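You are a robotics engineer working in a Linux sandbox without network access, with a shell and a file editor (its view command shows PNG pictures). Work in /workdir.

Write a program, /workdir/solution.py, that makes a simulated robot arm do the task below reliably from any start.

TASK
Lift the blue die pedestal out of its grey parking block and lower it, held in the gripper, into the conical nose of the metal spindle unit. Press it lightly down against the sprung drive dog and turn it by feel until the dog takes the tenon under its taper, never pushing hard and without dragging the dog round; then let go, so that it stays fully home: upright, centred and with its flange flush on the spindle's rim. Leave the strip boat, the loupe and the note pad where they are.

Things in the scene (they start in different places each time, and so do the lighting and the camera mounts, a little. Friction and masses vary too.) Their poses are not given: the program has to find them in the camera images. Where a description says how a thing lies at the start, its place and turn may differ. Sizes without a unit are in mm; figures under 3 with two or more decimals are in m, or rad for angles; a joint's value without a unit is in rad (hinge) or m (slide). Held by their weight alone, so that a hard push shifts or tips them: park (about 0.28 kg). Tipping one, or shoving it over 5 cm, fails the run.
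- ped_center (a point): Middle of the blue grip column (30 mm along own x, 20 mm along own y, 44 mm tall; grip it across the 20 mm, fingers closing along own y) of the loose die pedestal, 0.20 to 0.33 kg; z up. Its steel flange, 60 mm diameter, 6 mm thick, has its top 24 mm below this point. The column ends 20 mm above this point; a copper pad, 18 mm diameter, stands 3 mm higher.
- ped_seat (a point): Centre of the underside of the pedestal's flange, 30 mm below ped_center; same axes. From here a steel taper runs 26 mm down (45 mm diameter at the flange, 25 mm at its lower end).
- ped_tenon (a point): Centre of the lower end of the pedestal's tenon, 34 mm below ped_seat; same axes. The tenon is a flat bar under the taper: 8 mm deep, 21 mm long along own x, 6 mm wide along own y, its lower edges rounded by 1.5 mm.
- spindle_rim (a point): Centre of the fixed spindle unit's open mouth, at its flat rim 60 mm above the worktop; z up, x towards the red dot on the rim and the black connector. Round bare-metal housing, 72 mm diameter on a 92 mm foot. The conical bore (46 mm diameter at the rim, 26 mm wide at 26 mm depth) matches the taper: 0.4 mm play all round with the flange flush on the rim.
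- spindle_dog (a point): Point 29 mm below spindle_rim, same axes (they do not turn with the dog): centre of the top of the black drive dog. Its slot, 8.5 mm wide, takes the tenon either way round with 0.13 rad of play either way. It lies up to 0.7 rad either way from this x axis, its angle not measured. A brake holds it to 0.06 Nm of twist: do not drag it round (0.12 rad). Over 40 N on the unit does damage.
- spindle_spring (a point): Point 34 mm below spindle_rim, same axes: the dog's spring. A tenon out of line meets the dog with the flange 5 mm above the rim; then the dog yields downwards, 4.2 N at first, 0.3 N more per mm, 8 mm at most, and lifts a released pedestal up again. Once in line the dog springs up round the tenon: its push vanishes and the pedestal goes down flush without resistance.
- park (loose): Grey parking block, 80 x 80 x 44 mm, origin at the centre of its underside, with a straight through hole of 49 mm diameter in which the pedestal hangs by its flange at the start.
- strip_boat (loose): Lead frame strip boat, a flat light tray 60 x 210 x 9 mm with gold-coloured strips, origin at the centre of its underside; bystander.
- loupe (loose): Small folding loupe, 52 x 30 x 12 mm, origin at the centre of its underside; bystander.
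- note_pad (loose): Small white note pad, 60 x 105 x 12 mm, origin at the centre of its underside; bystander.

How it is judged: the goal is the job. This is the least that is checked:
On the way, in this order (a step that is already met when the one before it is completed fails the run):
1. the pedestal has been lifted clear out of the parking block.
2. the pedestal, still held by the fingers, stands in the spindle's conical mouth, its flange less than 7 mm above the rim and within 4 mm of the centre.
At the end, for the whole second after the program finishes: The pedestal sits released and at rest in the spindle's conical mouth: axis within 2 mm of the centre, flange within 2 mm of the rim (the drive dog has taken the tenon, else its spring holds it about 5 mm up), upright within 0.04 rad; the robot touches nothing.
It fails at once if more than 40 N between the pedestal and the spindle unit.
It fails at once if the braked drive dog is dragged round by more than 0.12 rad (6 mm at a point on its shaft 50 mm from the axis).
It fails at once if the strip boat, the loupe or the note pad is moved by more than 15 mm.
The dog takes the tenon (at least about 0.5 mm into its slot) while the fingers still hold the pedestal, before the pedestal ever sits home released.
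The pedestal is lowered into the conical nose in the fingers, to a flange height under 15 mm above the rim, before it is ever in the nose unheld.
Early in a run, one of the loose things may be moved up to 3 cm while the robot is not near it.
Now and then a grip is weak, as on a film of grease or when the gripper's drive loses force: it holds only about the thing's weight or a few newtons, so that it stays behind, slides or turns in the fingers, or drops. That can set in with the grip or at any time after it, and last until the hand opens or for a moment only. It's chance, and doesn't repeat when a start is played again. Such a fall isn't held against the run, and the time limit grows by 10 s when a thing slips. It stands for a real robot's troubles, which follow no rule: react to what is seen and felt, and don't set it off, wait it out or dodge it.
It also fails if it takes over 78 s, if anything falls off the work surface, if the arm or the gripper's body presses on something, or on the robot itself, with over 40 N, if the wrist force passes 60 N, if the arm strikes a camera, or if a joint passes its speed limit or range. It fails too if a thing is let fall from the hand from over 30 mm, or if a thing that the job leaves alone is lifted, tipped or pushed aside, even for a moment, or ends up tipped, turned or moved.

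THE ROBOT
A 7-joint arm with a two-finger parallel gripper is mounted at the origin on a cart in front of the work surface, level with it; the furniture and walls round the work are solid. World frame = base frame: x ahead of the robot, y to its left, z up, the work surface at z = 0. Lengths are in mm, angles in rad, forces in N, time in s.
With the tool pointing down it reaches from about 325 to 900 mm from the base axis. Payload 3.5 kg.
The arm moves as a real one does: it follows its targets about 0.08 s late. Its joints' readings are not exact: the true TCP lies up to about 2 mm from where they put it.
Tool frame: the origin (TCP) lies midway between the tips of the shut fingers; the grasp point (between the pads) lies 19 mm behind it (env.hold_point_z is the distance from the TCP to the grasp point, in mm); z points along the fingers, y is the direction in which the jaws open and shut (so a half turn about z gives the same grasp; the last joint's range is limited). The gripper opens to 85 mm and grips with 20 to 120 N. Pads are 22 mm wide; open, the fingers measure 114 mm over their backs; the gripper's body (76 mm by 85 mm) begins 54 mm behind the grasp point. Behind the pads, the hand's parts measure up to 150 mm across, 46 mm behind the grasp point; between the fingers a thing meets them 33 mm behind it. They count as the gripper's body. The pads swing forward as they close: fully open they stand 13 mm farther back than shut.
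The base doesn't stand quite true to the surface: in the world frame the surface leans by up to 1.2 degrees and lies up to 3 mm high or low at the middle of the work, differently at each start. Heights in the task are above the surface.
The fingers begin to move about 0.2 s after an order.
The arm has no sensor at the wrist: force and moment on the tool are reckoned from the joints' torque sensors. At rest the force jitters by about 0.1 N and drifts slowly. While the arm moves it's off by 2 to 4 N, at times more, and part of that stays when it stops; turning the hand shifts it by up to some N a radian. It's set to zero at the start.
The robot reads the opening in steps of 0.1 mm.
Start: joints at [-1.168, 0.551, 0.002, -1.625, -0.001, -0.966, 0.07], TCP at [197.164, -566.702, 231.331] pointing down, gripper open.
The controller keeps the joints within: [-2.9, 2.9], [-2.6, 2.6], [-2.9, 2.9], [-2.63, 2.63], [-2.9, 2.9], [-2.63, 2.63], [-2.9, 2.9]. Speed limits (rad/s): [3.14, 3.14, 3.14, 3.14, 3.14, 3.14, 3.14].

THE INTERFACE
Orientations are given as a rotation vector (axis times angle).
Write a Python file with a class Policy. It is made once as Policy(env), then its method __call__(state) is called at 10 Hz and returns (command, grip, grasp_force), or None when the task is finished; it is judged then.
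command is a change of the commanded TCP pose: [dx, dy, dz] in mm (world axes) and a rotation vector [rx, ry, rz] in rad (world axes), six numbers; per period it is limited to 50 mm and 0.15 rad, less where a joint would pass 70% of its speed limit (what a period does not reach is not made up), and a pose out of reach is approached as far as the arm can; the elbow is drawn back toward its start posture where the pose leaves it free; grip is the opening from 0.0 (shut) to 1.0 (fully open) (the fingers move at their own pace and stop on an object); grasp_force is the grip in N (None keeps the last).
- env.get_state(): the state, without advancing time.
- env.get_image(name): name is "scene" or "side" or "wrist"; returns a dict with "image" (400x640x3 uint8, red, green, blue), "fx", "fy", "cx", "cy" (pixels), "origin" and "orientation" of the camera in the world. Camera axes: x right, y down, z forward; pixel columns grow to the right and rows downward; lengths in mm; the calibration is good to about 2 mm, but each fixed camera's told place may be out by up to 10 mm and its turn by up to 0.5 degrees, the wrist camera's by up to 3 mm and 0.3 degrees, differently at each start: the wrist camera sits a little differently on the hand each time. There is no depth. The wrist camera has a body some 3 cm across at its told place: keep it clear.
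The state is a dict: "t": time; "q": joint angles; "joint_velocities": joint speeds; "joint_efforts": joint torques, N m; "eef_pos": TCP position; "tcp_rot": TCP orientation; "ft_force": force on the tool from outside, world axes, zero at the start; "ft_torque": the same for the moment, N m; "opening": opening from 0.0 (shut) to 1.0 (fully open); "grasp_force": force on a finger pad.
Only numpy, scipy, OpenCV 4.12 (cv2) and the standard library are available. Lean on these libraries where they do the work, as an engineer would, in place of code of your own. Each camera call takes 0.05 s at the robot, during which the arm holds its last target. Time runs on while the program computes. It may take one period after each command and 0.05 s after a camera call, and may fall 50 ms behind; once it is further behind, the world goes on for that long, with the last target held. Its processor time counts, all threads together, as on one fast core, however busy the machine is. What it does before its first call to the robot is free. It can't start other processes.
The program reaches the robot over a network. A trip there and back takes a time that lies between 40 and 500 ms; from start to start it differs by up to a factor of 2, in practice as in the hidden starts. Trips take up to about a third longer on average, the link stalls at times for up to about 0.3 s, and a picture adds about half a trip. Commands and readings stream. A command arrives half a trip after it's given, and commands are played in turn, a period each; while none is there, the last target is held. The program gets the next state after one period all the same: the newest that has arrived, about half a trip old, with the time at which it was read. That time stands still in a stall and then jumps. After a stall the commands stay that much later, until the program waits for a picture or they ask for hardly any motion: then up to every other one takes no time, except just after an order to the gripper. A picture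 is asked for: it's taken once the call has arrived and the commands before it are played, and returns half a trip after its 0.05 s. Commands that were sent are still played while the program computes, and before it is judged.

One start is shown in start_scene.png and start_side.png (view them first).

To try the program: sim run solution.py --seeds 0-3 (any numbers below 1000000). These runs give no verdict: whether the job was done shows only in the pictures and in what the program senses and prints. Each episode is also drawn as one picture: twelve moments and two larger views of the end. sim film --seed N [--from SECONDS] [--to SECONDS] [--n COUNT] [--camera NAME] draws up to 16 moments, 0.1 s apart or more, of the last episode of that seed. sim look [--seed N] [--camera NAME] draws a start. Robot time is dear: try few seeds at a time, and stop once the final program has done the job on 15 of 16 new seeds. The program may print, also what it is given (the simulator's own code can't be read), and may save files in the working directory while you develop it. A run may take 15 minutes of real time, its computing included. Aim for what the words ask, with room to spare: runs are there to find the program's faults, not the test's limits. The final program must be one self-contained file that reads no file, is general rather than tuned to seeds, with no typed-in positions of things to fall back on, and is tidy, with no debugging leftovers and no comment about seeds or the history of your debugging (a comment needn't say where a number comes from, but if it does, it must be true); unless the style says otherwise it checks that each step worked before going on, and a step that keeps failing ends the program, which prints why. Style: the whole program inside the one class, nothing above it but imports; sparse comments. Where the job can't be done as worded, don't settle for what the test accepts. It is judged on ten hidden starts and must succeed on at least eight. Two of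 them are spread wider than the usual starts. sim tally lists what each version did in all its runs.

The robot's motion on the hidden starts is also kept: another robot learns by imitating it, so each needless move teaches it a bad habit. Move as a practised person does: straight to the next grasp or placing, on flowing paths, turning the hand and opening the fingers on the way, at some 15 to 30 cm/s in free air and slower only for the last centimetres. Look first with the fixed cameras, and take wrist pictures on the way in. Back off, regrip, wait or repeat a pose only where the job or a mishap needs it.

View /workdir/start_scene.png

View /workdir/start_side.png

```bash
cd /workdir; ls -la; sim --help; sim run --help; sim look --help; sim film --help; nproc; python3 -V
```

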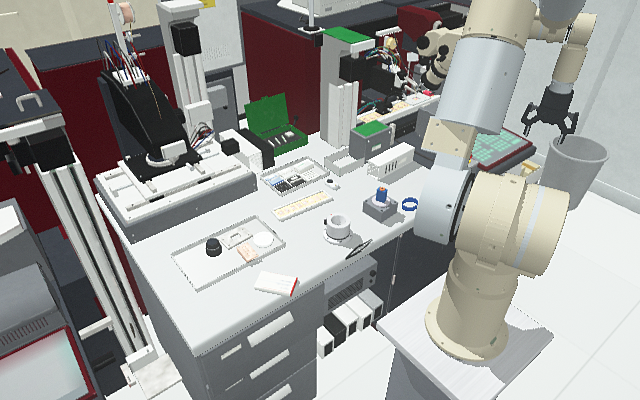

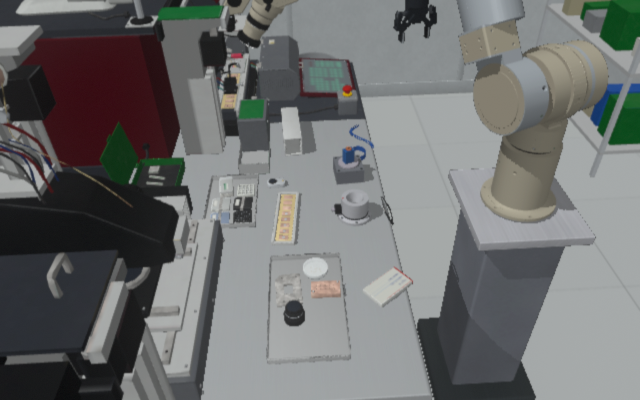

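```text
total 720
drwxr-xr-x  3 agent agent   4096 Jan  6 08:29 .
drwxr-xr-x 23 root  root    4096 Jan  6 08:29 ..
drwxr-xr-x  2 agent agent   4096 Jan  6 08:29 pics
-rw-r--r--  1 agent agent 442114 Jan  1  1970 start_scene.png
-rw-r--r--  1 agent agent 282395 Jan  1  1970 start_side.png
usage: sim [-h] {run,look,film,tally} ...

positional arguments:
  {run,look,film,tally}

options:
  -h, --help            show this help message and exit
usage: sim run [-h] [--seeds SEEDS] [--film] program

positional arguments:
  program

options:
  -h, --help     show this help message and exit
  --seeds SEEDS
  --film
usage: sim look [-h] [--seed SEED] [--camera CAMERA]

options:
  -h, --help       show this help message and exit
  --seed SEED
  --camera CAMERA
usage: sim film [-h] [--seed SEED] [--from START] [--to STOP] [--n N]
                [--camera CAMERA]

options:
  -h, --help       show this help message and exit
  --seed SEED
  --from START
  --to STOP
  --n N
  --camera CAMERA
4
Python 3.13.15
```

```bash
cd /workdir; mkdir -p d; cat > probe.py <<'E'
import numpy as np, pickle, time, os
class Policy:
    def __init__(s, env):
        s.env=env
        d={n:env.get_image(n) for n in ("scene","side","wrist")}
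        d['state']=env.get_state()
        print(d['state']); print(env.hold_point_z, [a for a in dir(env) if a[0]!='_'])
        for n in ("scene","side","wrist"): print(n,{k:v for k,v in d[n].items() if k!='image'})
        k=len([f for f in os.listdir('d') if f.startswith('s')])
        pickle.dump(d,open(f'd/s{k}_{int(d["scene"]["image"].sum())%1000}.pkl','wb'))
    def __call__(s,st): return None
E
sim run probe.py --seeds 0-7; ls d pics
```

```text
seed 0: ran (2.38 s)
  peaks (forces smoothed over 0.04 s; joint_speed as a share of its limit): {'wrist_N': 0.16, 'joint_speed': 0.0}
  printed:
    {'t': 0.975, 'q': array([-1.16800088e+00,  5.51405277e-01,  3.31474387e-03, -1.63005140e+00,
            1.32153553e-04, -9.65538474e-01,  7.03010104e-02]), 'joint_velocities': array([ 2.91009819e-04, -2.62254346e-04,  1.05414344e-03, -4.05079114e-04,
           -6.98230121e-04,  6.13465304e-04,  7.93988033e-05]), 'joint_efforts': array([-3.46723697e-01, -6.93284883e+01, -5.43282635e+00,  1.67366203e+01,
           -1.17245786e+00, -2.70630171e-01, -2.08561720e-02]), 'eef_pos': array([ 197.22698825, -563.49654081,  229.34754846]), 'tcp_rot': array([-2.55766593,  1.81669285,  0.00572517]), 'ft_force': array([-0.10970407, -1.06539196, -0.23979325]), 'ft_torque': array([-0.18610735,  0.05141091, -0.04802084]), 'grasp_force': 0.0, 'opening': 0.999344262295082}
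    18.700000000000003 ['Unreachable', 'get_image', 'get_state', 'hold_point_z']
    scene {'fx': 430.6719349714992, 'fy': 430.6719349714992, 'cx': 316.45762107992675, 'cy': 205.74085863052204, 'origin': array([-268.97167309,  676.89225058,  881.35940996]), 'orientation': array([-1.03363297,  2.3080668 , -1.08999539])}
    side {'fx': 510.73306378455925, 'fy': 510.73306378455925, 'cx': 321.5713201608371, 'cy': 195.95246412818773, 'origin': array([ 556.98843326, 1068.1575085 ,  907.52595672]), 'orientation': array([-0.04678428, -2.82786882,  1.35028277])}
    wrist {'fx': 278.729857219704, 'fy': 278.729857219704, 'cx': 320.11371176707684, 'cy': 197.4985118712862, 'origin': array([ 201.03256015, -649.8939539 ,  370.46311273]), 'orientation': array([ 0.50939142, -3.00661466, -0.49317447])}
seed 1: ran (2.42 s)
  peaks (forces smoothed over 0.04 s; joint_speed as a share of its limit): {'wrist_N': 0.34, 'joint_speed': 0.0}
  printed:
    {'t': 1.0083, 'q': array([-1.16827348e+00,  5.60234466e-01,  3.20384630e-03, -1.63000671e+00,
            3.20832413e-05, -9.65556736e-01,  7.02986155e-02]), 'joint_velocities': array([-8.12207693e-04, -8.58176669e-04, -8.00382902e-05,  5.05797951e-04,
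            8.41443416e-04,  3.97661349e-04, -1.09695845e-03]), 'joint_efforts': array([  1.19910758, -66.0688506 ,  -4.78944333,  17.86616976,
            -1.18700463,   0.24875843,  -0.09573381]), 'eef_pos': array([ 196.5877907 , -562.64135486,  224.12101033]), 'tcp_rot': array([-2.55368677,  1.81447196,  0.01758134]), 'ft_force': array([-0.77239616,  1.7923416 , -0.08919421]), 'ft_torque': array([ 0.05106875,  0.01885797, -0.08604213]), 'grasp_force': 0.0, 'opening': 0.999344262295082}
    18.700000000000003 ['Unreachable', 'get_image', 'get_state', 'hold_point_z']
    scene {'fx': 430.6719349714992, 'fy': 430.6719349714992, 'cx': 316.45762107992675, 'cy': 205.74085863052204, 'origin': array([-236.86420409,  707.17424312,  882.33753581]), 'orientation': array([-1.10678397,  2.2830128 , -1.10157978])}
    side {'fx': 510.73306378455925, 'fy': 510.73306378455925, 'cx': 321.5713201608371, 'cy': 195.95246412818773, 'origin': array([ 589.55012555, 1083.77762438,  915.18354695]), 'orientation': array([-0.05895774, -2.80524678,  1.34168749])}
    wrist {'fx': 278.729857219704, 'fy': 278.729857219704, 'cx': 320.11371176707684, 'cy': 197.4985118712862, 'origin': array([ 200.85443497, -650.17708371,  364.52435799]), 'orientation': array([ 0.50798927, -3.00258574, -0.50584695])}
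seed 2: ran (2.24 s)
  peaks (forces smoothed over 0.04 s; joint_speed as a share of its limit): {'wrist_N': 0.15, 'joint_speed': 0.0}
  printed:
    {'t': 0.8583, 'q': array([-1.16793048e+00,  5.51400432e-01,  3.33485611e-03, -1.63005203e+00,
            1.47416821e-04, -9.65617228e-01,  7.02963126e-02]), 'joint_velocities': array([-0.00118686, -0.0006473 , -0.00024989, -0.00018438, -0.00011094,
           -0.00090328,  0.00048389]), 'joint_efforts': array([ -1.78082198, -69.53358323,  -6.37601861,  16.89974615,
            -1.30105367,  -0.17894953,   0.07308234]), 'eef_pos': array([ 197.27146622, -563.45418788,  229.34792994]), 'tcp_rot': array([-2.55769421,  1.81655205,  0.00580632]), 'ft_force': array([ 1.26535355, -0.59673703, -0.41920938]), 'ft_torque': array([0.03553881, 0.01860968, 0.06761171]), 'grasp_force': 0.0, 'opening': 0.999344262295082}
    18.700000000000003 ['Unreachable', 'get_image', 'get_state', 'hold_point_z']
    scene {'fx': 430.6719349714992, 'fy': 430.6719349714992, 'cx': 316.45762107992675, 'cy': 205.74085863052204, 'origin': array([-278.31858021,  677.39422882,  881.31470281]), 'orientation': array([-1.08189352,  2.28532175, -1.09017933])}
    side {'fx': 510.73306378455925, 'fy': 510.73306378455925, 'cx': 321.5713201608371, 'cy': 195.95246412818773, 'origin': array([ 577.32069017, 1067.42175419,  926.68447386]), 'orientation': array([ 0.06849357,  2.84347766, -1.31845093])}
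    wrist {'fx': 278.729857219704, 'fy': 278.729857219704, 'cx': 320.11371176707684, 'cy': 197.4985118712862, 'origin': array([ 201.06047188, -649.86602554,  370.44971052]), 'orientation': array([ 0.50943095, -3.00657262, -0.49329997])}
seed 3: ran (2.45 s)
  peaks (forces smoothed over 0.04 s; joint_speed as a share of its limit): {'wrist_N': 0.3, 'joint_speed': 0.0}
  printed:
    {'t': 1.0417, 'q': array([-1.16783882e+00,  5.60295929e-01,  3.42319455e-03, -1.62996422e+00,
            1.62518502e-04, -9.65515926e-01,  7.02973843e-02]), 'joint_velocities': array([-0.00060971, -0.00047797,  0.0003183 ,  0.00010118,  0.00050344,
           -0.00035422, -0.00079546]), 'joint_efforts': array([-1.27813754e+00, -6.75990354e+01, -6.06261957e+00,  1.67520327e+01,
           -1.17173555e+00, -4.27753158e-01,  3.47245203e-02]), 'eef_pos': array([ 197.00166394, -562.54302227,  224.07259161]), 'tcp_rot': array([-2.55404091,  1.81367178,  0.01737292]), 'ft_force': array([-0.05740688, -1.56601021, -1.58071859]), 'ft_torque': array([-0.04995676,  0.00619727, -0.02564488]), 'grasp_force': 0.0, 'opening': 0.999344262295082}
    18.700000000000003 ['Unreachable', 'get_image', 'get_state', 'hold_point_z']
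    scene {'fx': 430.6719349714992, 'fy': 430.6719349714992, 'cx': 316.45762107992675, 'cy': 205.74085863052204, 'origin': array([-281.69806456,  697.13844933,  865.74302429]), 'orientation': array([-1.1092553 ,  2.25179015, -1.12080369])}
    side {'fx': 510.73306378455925, 'fy': 510.73306378455925, 'cx': 321.5713201608371, 'cy': 195.95246412818773, 'origin': array([ 538.09733861, 1074.26353888,  914.01066546]), 'orientation': array([-0.0065873 ,  2.84275544, -1.33229619])}
    wrist {'fx': 278.729857219704, 'fy': 278.729857219704, 'cx': 320.11371176707684, 'cy': 197.4985118712862, 'origin': array([ 201.28179048, -650.08635202,  364.47092002]), 'orientation': array([ 0.50887016, -3.00255389, -0.50589778])}
seed 4: ran (2.86 s)
  peaks (forces smoothed over 0.04 s; joint_speed as a share of its limit): {'wrist_N': 0.2, 'joint_speed': 0.0}
  printed:
    {'t': 1.4083, 'q': array([-1.16826495e+00,  5.51406325e-01,  3.22373859e-03, -1.63000204e+00,
            5.09988934e-05, -9.65560198e-01,  7.02991777e-02]), 'joint_velocities': array([-8.39680474e-04,  9.49499526e-04,  1.68873429e-04, -9.32054690e-04,
            1.09506677e-03,  4.63056574e-04, -5.01414006e-05]), 'joint_efforts': array([ -0.97706189, -69.7806311 ,  -6.85984962,  17.28410086,
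            -2.10679491,   0.08597591,  -0.15185224]), 'eef_pos': array([ 197.01434672, -563.58798309,  229.37444233]), 'tcp_rot': array([-2.55748944,  1.81713231,  0.00578207]), 'ft_force': array([2.5841745 , 1.81632095, 0.36433599]), 'ft_torque': array([ 0.2804015 , -0.36936123, -0.17022563]), 'grasp_force': 0.0, 'opening': 0.999344262295082}
    18.700000000000003 ['Unreachable', 'get_image', 'get_state', 'hold_point_z']
    scene {'fx': 430.6719349714992, 'fy': 430.6719349714992, 'cx': 316.45762107992675, 'cy': 205.74085863052204, 'origin': array([-247.71507125,  714.94033291,  905.38212573]), 'orientation': array([-1.10714112,  2.3000726 , -1.11084961])}
    side {'fx': 510.73306378455925, 'fy': 510.73306378455925, 'cx': 321.5713201608371, 'cy': 195.95246412818773, 'origin': array([ 573.99187268, 1085.90534332,  916.81671807]), 'orientation': array([ 0.03685535, -2.80136721,  1.35669366])}
    wrist {'fx': 278.729857219704, 'fy': 278.729857219704, 'cx': 320.11371176707684, 'cy': 197.4985118712862, 'origin': array([ 200.80840688, -649.97541702,  370.49546793]), 'orientation': array([ 0.50890898, -3.00665699, -0.49309928])}
seed 5: ran (2.33 s)
  peaks (forces smoothed over 0.04 s; joint_speed as a share of its limit): {'wrist_N': 0.29, 'joint_speed': 0.0}
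  printed:
    {'t': 0.9333, 'q': array([-1.16795577e+00,  5.60158914e-01,  3.28436942e-03, -1.63006775e+00,
            1.28963047e-04, -9.65614300e-01,  7.03003897e-02]), 'joint_velocities': array([ 2.49972462e-04,  6.30906462e-04,  1.68832802e-03, -7.82396921e-05,
            1.86902251e-03, -1.00710942e-03, -1.85407538e-04]), 'joint_efforts': array([ -0.80583582, -65.51152345,  -5.35280809,  16.55147639,
            -1.04027179,  -0.64751518,  -0.21949136]), 'eef_pos': array([ 196.81836526, -562.51556122,  224.1352866 ]), 'tcp_rot': array([-2.55388405,  1.81398012,  0.01754145]), 'ft_force': array([ 0.13764233, -1.09110009, -0.79420846]), 'ft_torque': array([-0.46904583,  0.04722286, -0.14724132]), 'grasp_force': 0.0, 'opening': 0.999344262295082}
    18.700000000000003 ['Unreachable', 'get_image', 'get_state', 'hold_point_z']
    scene {'fx': 430.6719349714992, 'fy': 430.6719349714992, 'cx': 316.45762107992675, 'cy': 205.74085863052204, 'origin': array([-260.1425463 ,  701.79302616,  881.73627388]), 'orientation': array([-1.07156791,  2.25940366, -1.11094789])}
    side {'fx': 510.73306378455925, 'fy': 510.73306378455925, 'cx': 321.5713201608371, 'cy': 195.95246412818773, 'origin': array([ 583.46582036, 1056.48897539,  921.80006178]), 'orientation': array([-0.09820054, -2.84329065,  1.30496798])}
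    wrist {'fx': 278.729857219704, 'fy': 278.729857219704, 'cx': 320.11371176707684, 'cy': 197.4985118712862, 'origin': array([ 201.13294876, -650.05070709,  364.51776554]), 'orientation': array([ 0.50857751, -3.00252022, -0.50597796])}
seed 6: ran (2.3 s)
  peaks (forces smoothed over 0.04 s; joint_speed as a share of its limit): {'wrist_N': 0.32, 'joint_speed': 0.0}
  printed:
    {'t': 0.9083, 'q': array([-1.16825119e+00,  5.60210117e-01,  3.20307316e-03, -1.63002985e+00,
            4.46017791e-05, -9.65574615e-01,  7.03021848e-02]), 'joint_velocities': array([ 0.00038839,  0.00116774,  0.00075629, -0.00033052,  0.00064788,
           -0.00020911,  0.0003616 ]), 'joint_efforts': array([ 5.82097266e-01, -6.53807550e+01, -5.15985122e+00,  1.68232468e+01,
           -9.49005416e-01,  4.76218912e-02, -6.99538131e-02]), 'eef_pos': array([ 196.59651628, -562.62034769,  224.12771418]), 'tcp_rot': array([-2.55368285,  1.81444819,  0.01759575]), 'ft_force': array([0.26049936, 0.03233019, 1.18733884]), 'ft_torque': array([ 0.07890757,  0.19148429, -0.00313109]), 'grasp_force': 0.0, 'opening': 0.999344262295082}
    18.700000000000003 ['Unreachable', 'get_image', 'get_state', 'hold_point_z']
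    scene {'fx': 430.6719349714992, 'fy': 430.6719349714992, 'cx': 316.45762107992675, 'cy': 205.74085863052204, 'origin': array([-237.70855589,  714.75736897,  912.03639252]), 'orientation': array([-1.06358638,  2.29798883, -1.10066743])}
    side {'fx': 510.73306378455925, 'fy': 510.73306378455925, 'cx': 321.5713201608371, 'cy': 195.95246412818773, 'origin': array([ 571.06098838, 1073.67628241,  926.46448061]), 'orientation': array([-0.02755148, -2.83361239,  1.30946956])}
    wrist {'fx': 278.729857219704, 'fy': 278.729857219704, 'cx': 320.11371176707684, 'cy': 197.4985118712862, 'origin': array([ 200.8958089 , -650.14831017,  364.5125084 ]), 'orientation': array([ 0.50808217, -3.00256348, -0.50591819])}
seed 7: ran (2.23 s)
  peaks (forces smoothed over 0.04 s; joint_speed as a share of its limit): {'wrist_N': 0.29, 'joint_speed': 0.0}
  printed:
    {'t': 0.85, 'q': array([-1.16784354e+00,  5.60182514e-01,  3.35460402e-03, -1.63003333e+00,
            1.56385967e-04, -9.65516624e-01,  7.03005147e-02]), 'joint_velocities': array([ 9.57651416e-05, -1.09444149e-03,  5.03988250e-05, -5.41783222e-04,
           -9.91546387e-04, -6.80924980e-04,  1.61613803e-05]), 'joint_efforts': array([ -2.34680312, -65.40697821,  -6.23838488,  17.90909559,
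            -1.46564157,   0.4243867 ,   0.13767614]), 'eef_pos': array([ 196.94799593, -562.52808634,  224.12433998]), 'tcp_rot': array([-2.55403161,  1.81378529,  0.0173487 ]), 'ft_force': array([0.28980439, 2.33276862, 0.64862856]), 'ft_torque': array([ 0.24130755, -0.06395181,  0.13715315]), 'grasp_force': 0.0, 'opening': 0.999344262295082}
    18.700000000000003 ['Unreachable', 'get_image', 'get_state', 'hold_point_z']
    scene {'fx': 430.6719349714992, 'fy': 430.6719349714992, 'cx': 316.45762107992675, 'cy': 205.74085863052204, 'origin': array([-292.4125027 ,  682.53516701,  869.83871816]), 'orientation': array([-1.0533123 ,  2.2555888 , -1.11721869])}
    side {'fx': 510.73306378455925, 'fy': 510.73306378455925, 'cx': 321.5713201608371, 'cy': 195.95246412818773, 'origin': array([ 549.06910851, 1046.80264386,  907.98899863]), 'orientation': array([ 4.87099712e-04, -2.83319587e+00,  1.33615810e+00])}
    wrist {'fx': 278.729857219704, 'fy': 278.729857219704, 'cx': 320.11371176707684, 'cy': 197.4985118712862, 'origin': array([ 201.202947  , -650.07042241,  364.53483029]), 'orientation': array([ 0.50872592, -3.00256867, -0.50580474])}
8 run
d:
s0_300.pkl
s1_478.pkl
s2_728.pkl
s3_440.pkl
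s4_440.pkl
s5_775.pkl
s6_571.pkl
s7_33.pkl

pics:
```

```bash
cd /workdir; cat > v.py <<'E'
import pickle,glob,cv2,numpy as np
fs=sorted(glob.glob('d/s*.pkl'))
for n,(x0,y0,w,h) in dict(scene=(250,140,220,150),side=(240,110,220,150)).items():
    T=[cv2.resize(pickle.load(open(f,'rb'))[n]['image'][y0:y0+h,x0:x0+w,::-1],None,fx=2.5,fy=2.5,interpolation=cv2.INTER_CUBIC) for f in fs]
    T.append(T[0]*0)
    cv2.imwrite(f'{n}.png',np.vstack([np.hstack(T[i:i+3]) for i in (0,3,6)]))
cv2.imwrite('w.png',pickle.load(open(fs[0],'rb'))['wrist']['image'][...,::-1])
E
python3 v.py; ls -R pics
```

View /workdir/scene.png

View /workdir/side.png

View /workdir/w.png

```text
pics:
```

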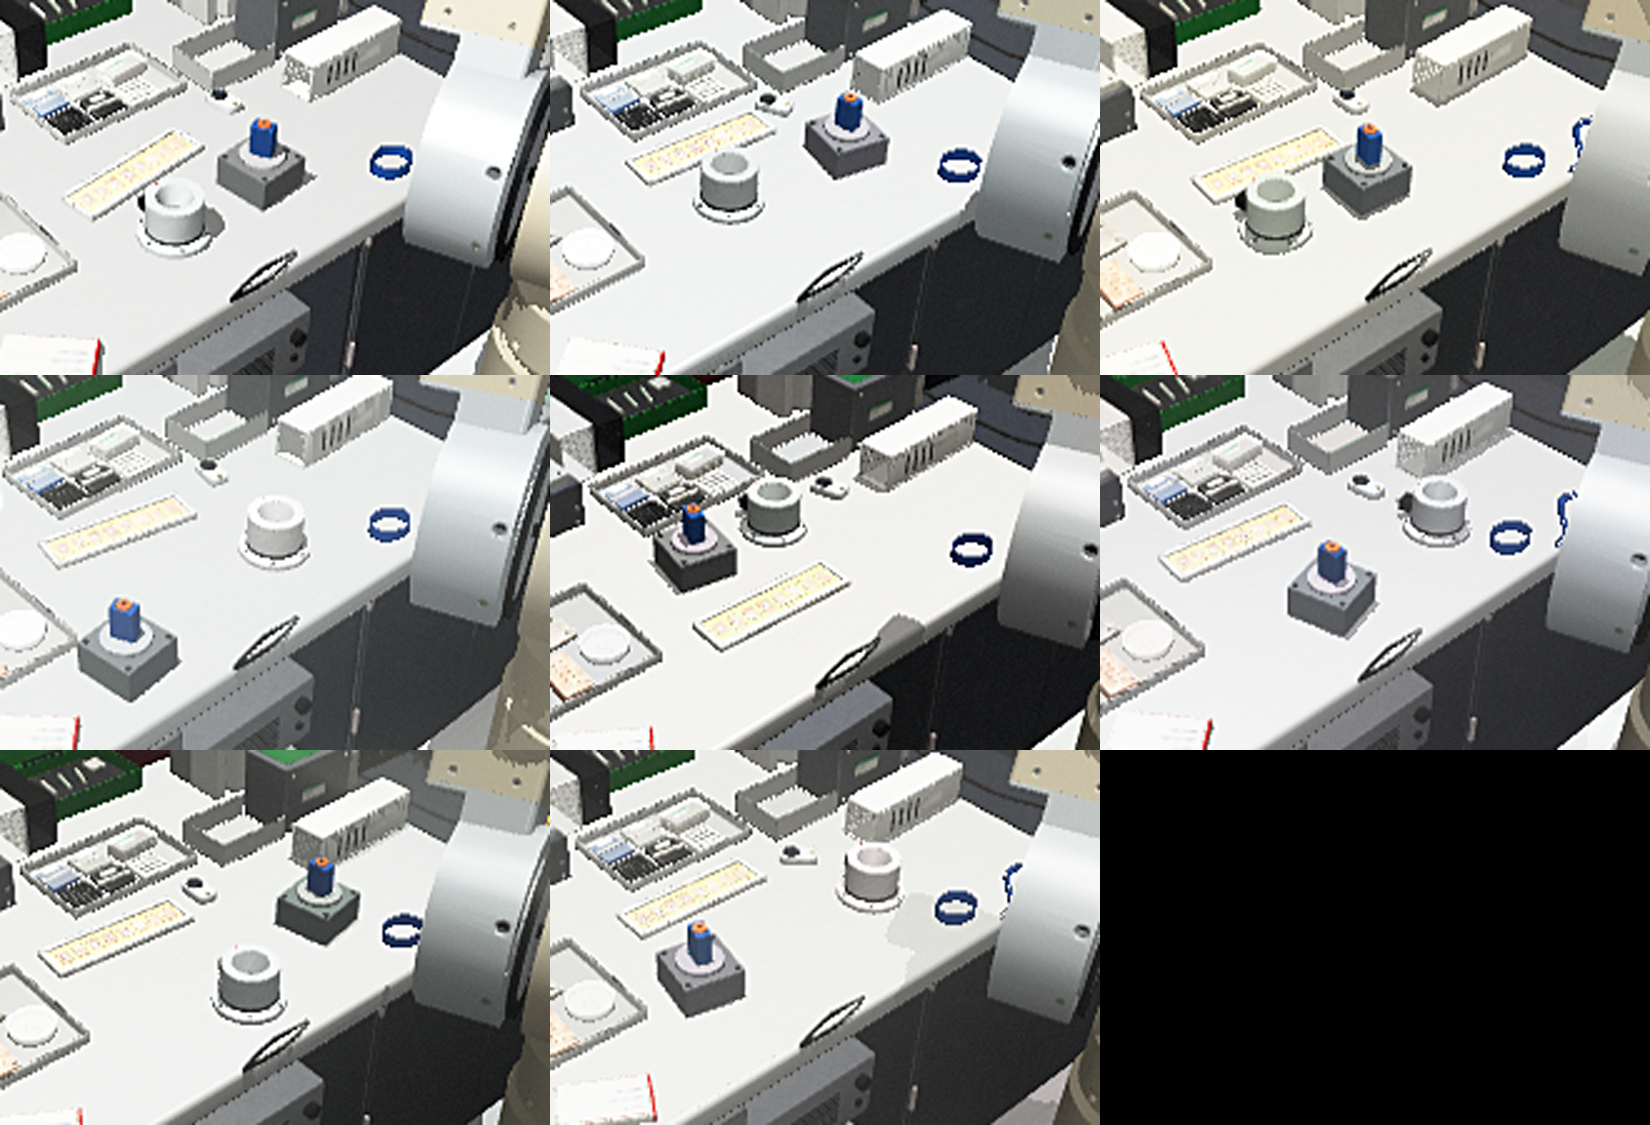

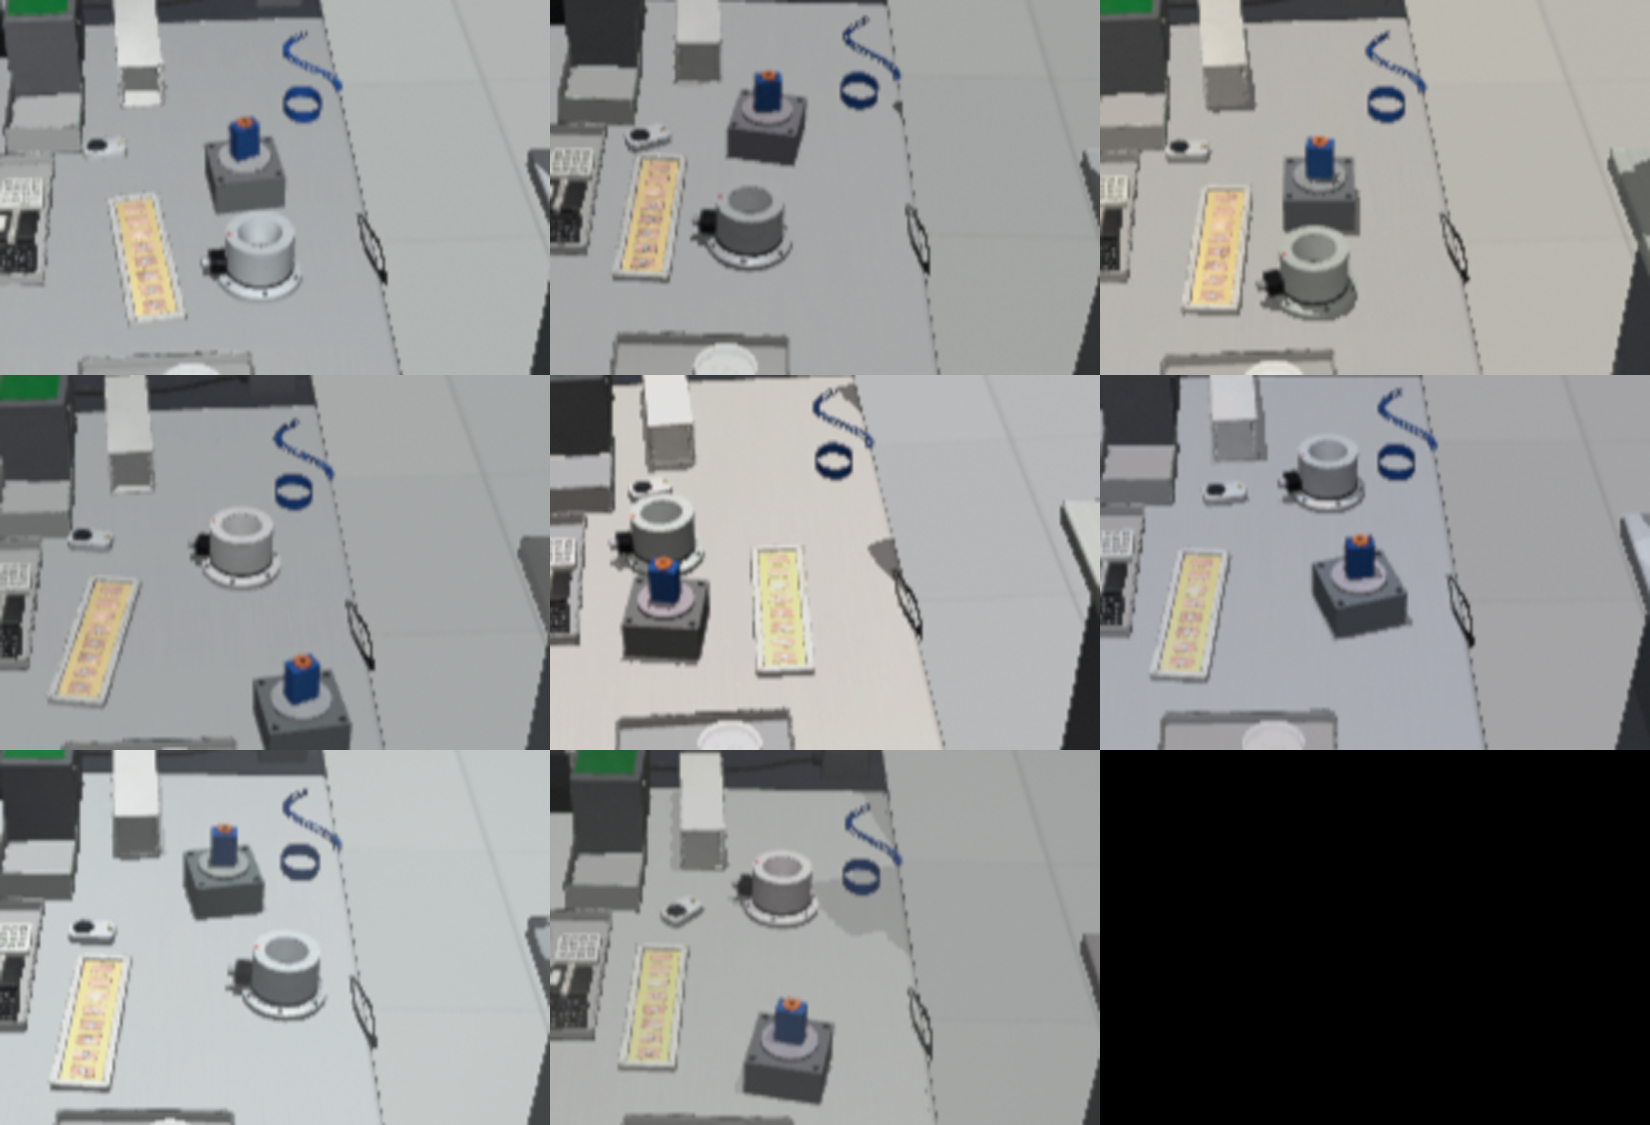

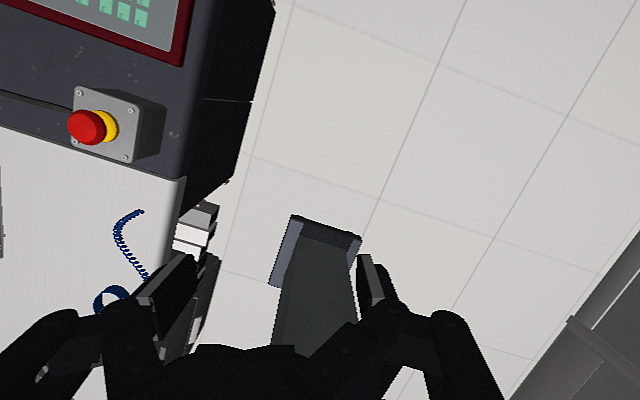

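```bash
cd /workdir; cat > c.py <<'E'
import pickle,glob,cv2,numpy as np,time
from scipy.spatial.transform import Rotation as Rot
def proj(c,P):
    q=(np.asarray(P,float)-c['origin'])@Rot.from_rotvec(c['orientation']).as_matrix()
    return q[...,:2]/q[...,2:]*[c['fx'],c['fy']]+[c['cx'],c['cy']]
def back(c,uv,z):
    d=Rot.from_rotvec(c['orientation']).apply([(uv[0]-c['cx'])/c['fx'],(uv[1]-c['cy'])/c['fy'],1])
    return c['origin']+d*(z-c['origin'][2])/d[2]
def peds(c):
    h=cv2.cvtColor(c['image'],cv2.COLOR_RGB2HSV)
    blue=cv2.inRange(h,(100,110,25),(122,255,255))>0
    im=c['image'].astype(int)
    cu=((im[...,0]-im[...,2]>45)&(im[...,0]>1.25*im[...,1])&(im[...,1]>.9*im[...,2])).astype(np.uint8)
    n,l,st,ce=cv2.connectedComponentsWithStats(cu)
    out=[]
    for i in range(1,n):
        P=back(c,ce[i],97)
        uv=np.rint(proj(c,P+np.array([[x,y,z] for x in(-6,0,6) for y in(-6,0,6) for z in (-22,-30,-38)]))).astype(int)
        s=blue[uv[:,1].clip(0,399),uv[:,0].clip(0,639)].mean()
        if s>.2: out.append((round(s,2),st[i,4],P.round()))
    return out
X,Y=np.meshgrid(np.arange(280,900,2.),np.arange(-450,450,2.),indexing='ij')
def ringmap(c,z,radii):
    uv=proj(c,np.dstack([X,Y,X*0+z])).astype(np.float32)
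    g=cv2.remap(cv2.cvtColor(c['image'],cv2.COLOR_RGB2GRAY).astype(np.float32),uv,None,cv2.INTER_LINEAR)
    g=cv2.GaussianBlur(g,(0,0),.8)
    G=cv2.Sobel(g,-1,0,1)+1j*cv2.Sobel(g,-1,1,0)
    G2=G*G/(abs(G)**2+15**2)
    k=np.arange(-26,27)*2.;K=k[:,None]+1j*k[None]+1e-9
    out=[]
    for r in radii:
        w=np.exp(-((abs(K)-r)/1.5)**2/2);w=w/w.sum()*(K/abs(K))**2
        out.append(cv2.filter2D(G2.real.astype(np.float32),-1,w.real)+cv2.filter2D(G2.imag.astype(np.float32),-1,w.imag))
    return out
if __name__=='__main__':
  for f in sorted(glob.glob('d/s*.pkl')):
    d=pickle.load(open(f,'rb'));print(f)
    M=[]
    t=time.time()
    for n in('scene','side'):
        print('  ',n,peds(d[n]))
        a,b=ringmap(d[n],60,(23,36));e,=ringmap(d[n],5,(46,))
        m=a+b+e;M.append(m)
        i=np.unravel_index(m.argmax(),m.shape);m2=np.where(np.hypot(X-X[i],Y-Y[i])>30,m,0)
        print('      ',X[i],Y[i],m[i],a[i],b[i],e[i],m2.max())
    m=sum(cv2.dilate(m,np.ones((9,9))) for m in M)
    i=np.unravel_index(m.argmax(),m.shape);m2=np.where(np.hypot(X-X[i],Y-Y[i])>40,m,0)
    print('    both  ',X[i],Y[i],m[i],m2.max(),time.time()-t)
    s=d['state'];R=Rot.from_rotvec(s['tcp_rot']);w=d['wrist']
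    print(R.inv().apply(w['origin']-s['eef_pos']),(R.inv()*Rot.from_rotvec(w['orientation'])).as_matrix().round(3).tolist())
E
python3 c.py
```

```text
d/s0_300.pkl
   scene [(np.float64(0.33), np.int32(24), array([2223.,   98.,   97.])), (np.float64(0.22), np.int32(1), array([1841.,   96.,   97.])), (np.float64(0.26), np.int32(2), array([1125.,  138.,   97.])), (np.float64(1.0), np.int32(16), array([481., -74.,  97.]))]
       478.0 70.0 1.5504168 0.62092197 0.6985172 0.2309777 0.9447588
   side [(np.float64(1.0), np.int32(15), array([513., -70.,  97.]))]
       506.0 74.0 1.4506451 0.5217206 0.7560288 0.1728958 1.2250552
    both   486.0 64.0 2.6266937 1.707922 0.11241865158081055
[  82.0466611    24.6780743  -141.59948017] [[-0.0, -0.949, -0.314], [1.0, -0.0, -0.0], [0.0, -0.314, 0.949]]
d/s1_478.pkl
   scene [(np.float64(0.59), np.int32(1), array([2481.,   40.,   97.])), (np.float64(0.26), np.int32(8), array([2365.,   54.,   97.])), (np.float64(0.26), np.int32(2), array([ 1466., -1133.,    97.])), (np.float64(1.0), np.int32(16), array([ 530., -150.,   97.]))]
       552.0 34.0 1.6574936 0.8910279 0.4233426 0.34312302 1.0328268
   side [(np.float64(0.22), np.int32(1), array([1446., -241.,   97.])), (np.float64(1.0), np.int32(15), array([ 528., -161.,   97.]))]
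       548.0 22.0 1.632431 0.94819367 0.35929763 0.32493973 1.3480973
    both   544.0 26.0 3.2899246 2.312173 0.09963130950927734
[  82.04957189   24.6741206  -141.60826322] [[-0.0, -0.949, -0.314], [1.0, -0.0, -0.0], [0.0, -0.314, 0.949]]
d/s2_728.pkl
   scene [(np.float64(0.22), np.int32(32), array([2072.,  102.,   97.])), (np.float64(0.22), np.int32(2), array([ 1304., -1010.,    97.])), (np.float64(0.22), np.int32(1), array([2007.,   45.,   97.])), (np.float64(1.0), np.int32(18), array([509., -49.,  97.]))]
       522.0 88.0 1.6013902 0.92217636 0.40387917 0.27533475 1.0632691
   side [(np.float64(1.0), np.int32(21), array([509., -62.,  97.]))]
       524.0 80.0 1.8518652 0.89059633 0.6100514 0.35121742 1.2761357
    both   516.0 80.0 3.4532554 2.3394048 0.09894561767578125
[  82.05059063   24.66990518 -141.60827825] [[-0.0, -0.949, -0.314], [1.0, -0.0, -0.0], [0.0, -0.314, 0.949]]
d/s3_440.pkl
   scene [(np.float64(0.33), np.int32(1), array([2372.,   50.,   97.])), (np.float64(0.89), np.int32(23), array([437., 161.,  97.]))]
       476.0 -116.0 2.0062304 0.81621337 0.731843 0.45817408 1.0939062
   side [(np.float64(1.0), np.int32(26), array([443., 175.,  97.]))]
       486.0 -98.0 2.079121 0.9167897 0.8721679 0.29016355 1.2833365
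    both   478.0 -108.0 4.056469 2.238686 0.10755062103271484
[  82.05125587   24.65325367 -141.60651941] [[-0.0, -0.949, -0.314], [1.0, -0.0, -0.0], [0.0, -0.314, 0.949]]
d/s4_440.pkl
   scene [(np.float64(0.37), np.int32(13), array([2258.,   64.,   97.])), (np.float64(0.22), np.int32(1), array([1098.,  184.,   97.])), (np.float64(1.0), np.int32(16), array([633.,  46.,  97.]))]
       636.0 -90.0 2.0663085 0.90274143 0.7077571 0.45580983 1.2057339
   side [(np.float64(1.0), np.int32(27), array([628.,  48.,  97.]))]
       630.0 -84.0 1.6354989 0.9230672 0.57088697 0.14154465 1.4644837
    both   628.0 -92.0 3.7018075 2.5933287 0.10342645645141602
[  82.0506714    24.63545644 -141.59463053] [[-0.0, -0.949, -0.314], [1.0, -0.0, -0.0], [0.0, -0.314, 0.949]]
d/s5_775.pkl
   scene [(np.float64(0.48), np.int32(17), array([2130.,   96.,   97.])), (np.float64(0.22), np.int32(2), array([1147.,  124.,   97.])), (np.float64(0.22), np.int32(5), array([1132.,  149.,   97.])), (np.float64(0.22), np.int32(3), array([1112.,  174.,   97.])), (np.float64(0.26), np.int32(19), array([494.,  13.,  97.]))]
       520.0 -210.0 1.8986819 0.8651284 0.65573704 0.3778165 1.1027861
   side [(np.float64(1.0), np.int32(21), array([478.,  17.,  97.]))]
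       504.0 -206.0 2.099502 0.914815 0.70237553 0.48231137 1.3334616
    both   512.0 -214.0 3.998184 2.3823745 0.09226799011230469
[  82.05153941   24.6362559  -141.59137813] [[-0.0, -0.949, -0.314], [1.0, -0.0, -0.0], [0.0, -0.314, 0.949]]
d/s6_571.pkl
   scene [(np.float64(0.41), np.int32(2), array([2395.,   48.,   97.])), (np.float64(0.93), np.int32(16), array([ 490., -181.,   97.]))]
       430.0 -4.0 1.835114 0.8779597 0.55229616 0.4048581 1.0854136
   side []
       452.0 -10.0 1.9714936 0.968315 0.70845735 0.29472122 1.3333514
    both   442.0 -10.0 3.7380958 2.2528718 0.0931997299194336
[  82.04828348   24.69774942 -141.61557596] [[-0.0, -0.949, -0.314], [1.0, -0.0, -0.0], [0.0, -0.314, 0.949]]
d/s7_33.pkl
   scene [(np.float64(0.44), np.int32(2), array([2271.,   84.,   97.])), (np.float64(0.22), np.int32(1), array([ 1414., -1081.,    97.])), (np.float64(0.26), np.int32(21), array([2098.,  102.,   97.])), (np.float64(0.3), np.int32(1), array([2116.,  164.,   97.])), (np.float64(0.22), np.int32(1), array([1801.,   91.,   97.])), (np.float64(0.22), np.int32(2), array([1103.,  160.,   97.])), (np.float64(0.3), np.int32(19), array([515., 103.,  97.]))]
       524.0 -204.0 1.9348899 0.82994664 0.66456306 0.44038022 1.1062874
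   side []
       522.0 -196.0 2.0753496 0.9065129 0.7843894 0.38444743 1.5182734
    both   516.0 -204.0 4.0102396 2.6245608 0.09504127502441406
[  82.05019573   24.65235605 -141.60633538] [[-0.0, -0.949, -0.314], [1.0, -0.0, -0.0], [0.0, -0.314, 0.949]]
```

```bash
cd /workdir; cat > probe2.py <<'E'
import numpy as np, pickle, time, os, sys
sys.path.insert(0,'/workdir')
import cv2
from scipy.spatial.transform import Rotation as Rot
exec(open('/workdir/c.py').read().split("if __name__")[0])
def down(y): return Rot.from_euler('z',y)*Rot.from_euler('x',np.pi)
class Policy:
    def __init__(s, env):
        s.env=env; s.g=s.run(); s.log=[]; s.pics=[]
    def __call__(s,st):
        s.st=st
        if hasattr(s,'p'): s.log.append((st,s.p.copy(),s.R.as_rotvec()))
        return next(s.g,None)
    def move(s,p,R,T):
        n=int(T*10);p0=s.p;R0=s.R;w=(R*R0.inv()).as_rotvec()
        for i in range(1,n+1):
            u=i/n;u=u*u*(3-2*u)
            q=p0+(np.array(p)-p0)*u;Q=Rot.from_rotvec(w*u)*R0
            c=np.r_[q-s.p,(Q*s.R.inv()).as_rotvec()];s.p=q;s.R=Q
            yield c,1.,None
    def wait(s,n):
        for i in range(n): yield np.zeros(6),1.,None
    def pic(s):
        s.pics.append((s.env.get_image('wrist'),s.env.get_state()))
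    def run(s):
        s.p=s.st['eef_pos'].copy();s.R=Rot.from_rotvec(s.st['tcp_rot'])
        cs=[s.env.get_image(n) for n in('scene','side')]
        P=np.mean([p for c in cs for a,b,p in peds(c) if p[0]<800 and b>5],0)
        m=0
        for c in cs:
            a,b=ringmap(c,60,(23,36));e,=ringmap(c,5,(46,));m=m+cv2.dilate(a+b+e,np.ones((9,9)))
        i=np.unravel_index(m.argmax(),m.shape);S=np.array([X[i],Y[i],60])
        print(P,S)
        yield from s.move([P[0],P[1]-30,200],down(-.2),3);s.pic()
        yield from s.wait(5);s.pic()
        yield from s.move([P[0],P[1],135],down(0),1);yield from s.wait(5);s.pic()
        yield from s.move([S[0],S[1],150],down(.5),1.5);yield from s.wait(5);s.pic()
        yield from s.move([S[0],S[1],90],down(.5),1);yield from s.wait(5);s.pic()
        yield from s.move([S[0],S[1],90],down(-.5),3);yield from s.wait(5);s.pic()
        yield from s.move([S[0],S[1],80],down(-.5),2);yield from s.wait(5)
        k=len([f for f in os.listdir('d') if f.startswith('p')])
        pickle.dump(dict(cs=cs,pics=s.pics,log=s.log,P=P,S=S),open(f'd/p{k}.pkl','wb'))
E
sim run probe2.py --seeds 3-6; cat > v.py <<'E'
import pickle,glob,cv2,numpy as np
T=[]
for f in sorted(glob.glob('d/p*.pkl')):
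    d=pickle.load(open(f,'rb'))
    T.append(np.hstack([d['pics'][i][0]['image'][...,::-1] for i in (0,2,4)]))
cv2.imwrite('w.png',np.vstack(T))
E
python3 v.py
```

View /workdir/w.png

```text
seed 3: ran (19.07 s, 0.06 s of it while the program computed)
  peaks (forces smoothed over 0.04 s; joint_speed as a share of its limit): {'wrist_N': 0.7, 'joint_speed': 0.13}
  printed:
    [ 529.  -155.5   97. ] [544.  26.  60.]
seed 4: ran (20.18 s, 0.07 s of it while the program computed)
  peaks (forces smoothed over 0.04 s; joint_speed as a share of its limit): {'wrist_N': 1.13, 'joint_speed': 0.33}
  printed:
    [515. 103.  97.] [ 516. -204.   60.]
seed 5: ran (18.72 s, 0.06 s of it while the program computed)
  peaks (forces smoothed over 0.04 s; joint_speed as a share of its limit): {'wrist_N': 0.9, 'joint_speed': 0.21}
  printed:
    [630.5  47.   97. ] [628. -92.  60.]
seed 6: ran (18.67 s, 0.07 s of it while the program computed)
  peaks (forces smoothed over 0.04 s; joint_speed as a share of its limit): {'wrist_N': 0.93, 'joint_speed': 0.28}
  printed:
    [486.  15.  97.] [ 512. -214.   60.]
seed 3 drawn, picture: /workdir/pics/film_12_3.png
seed 4 drawn, picture: /workdir/pics/film_12_4.png
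seed 5 drawn, picture: /workdir/pics/film_12_5.png
seed 6 drawn, picture: /workdir/pics/film_12_6.png
4 run
```

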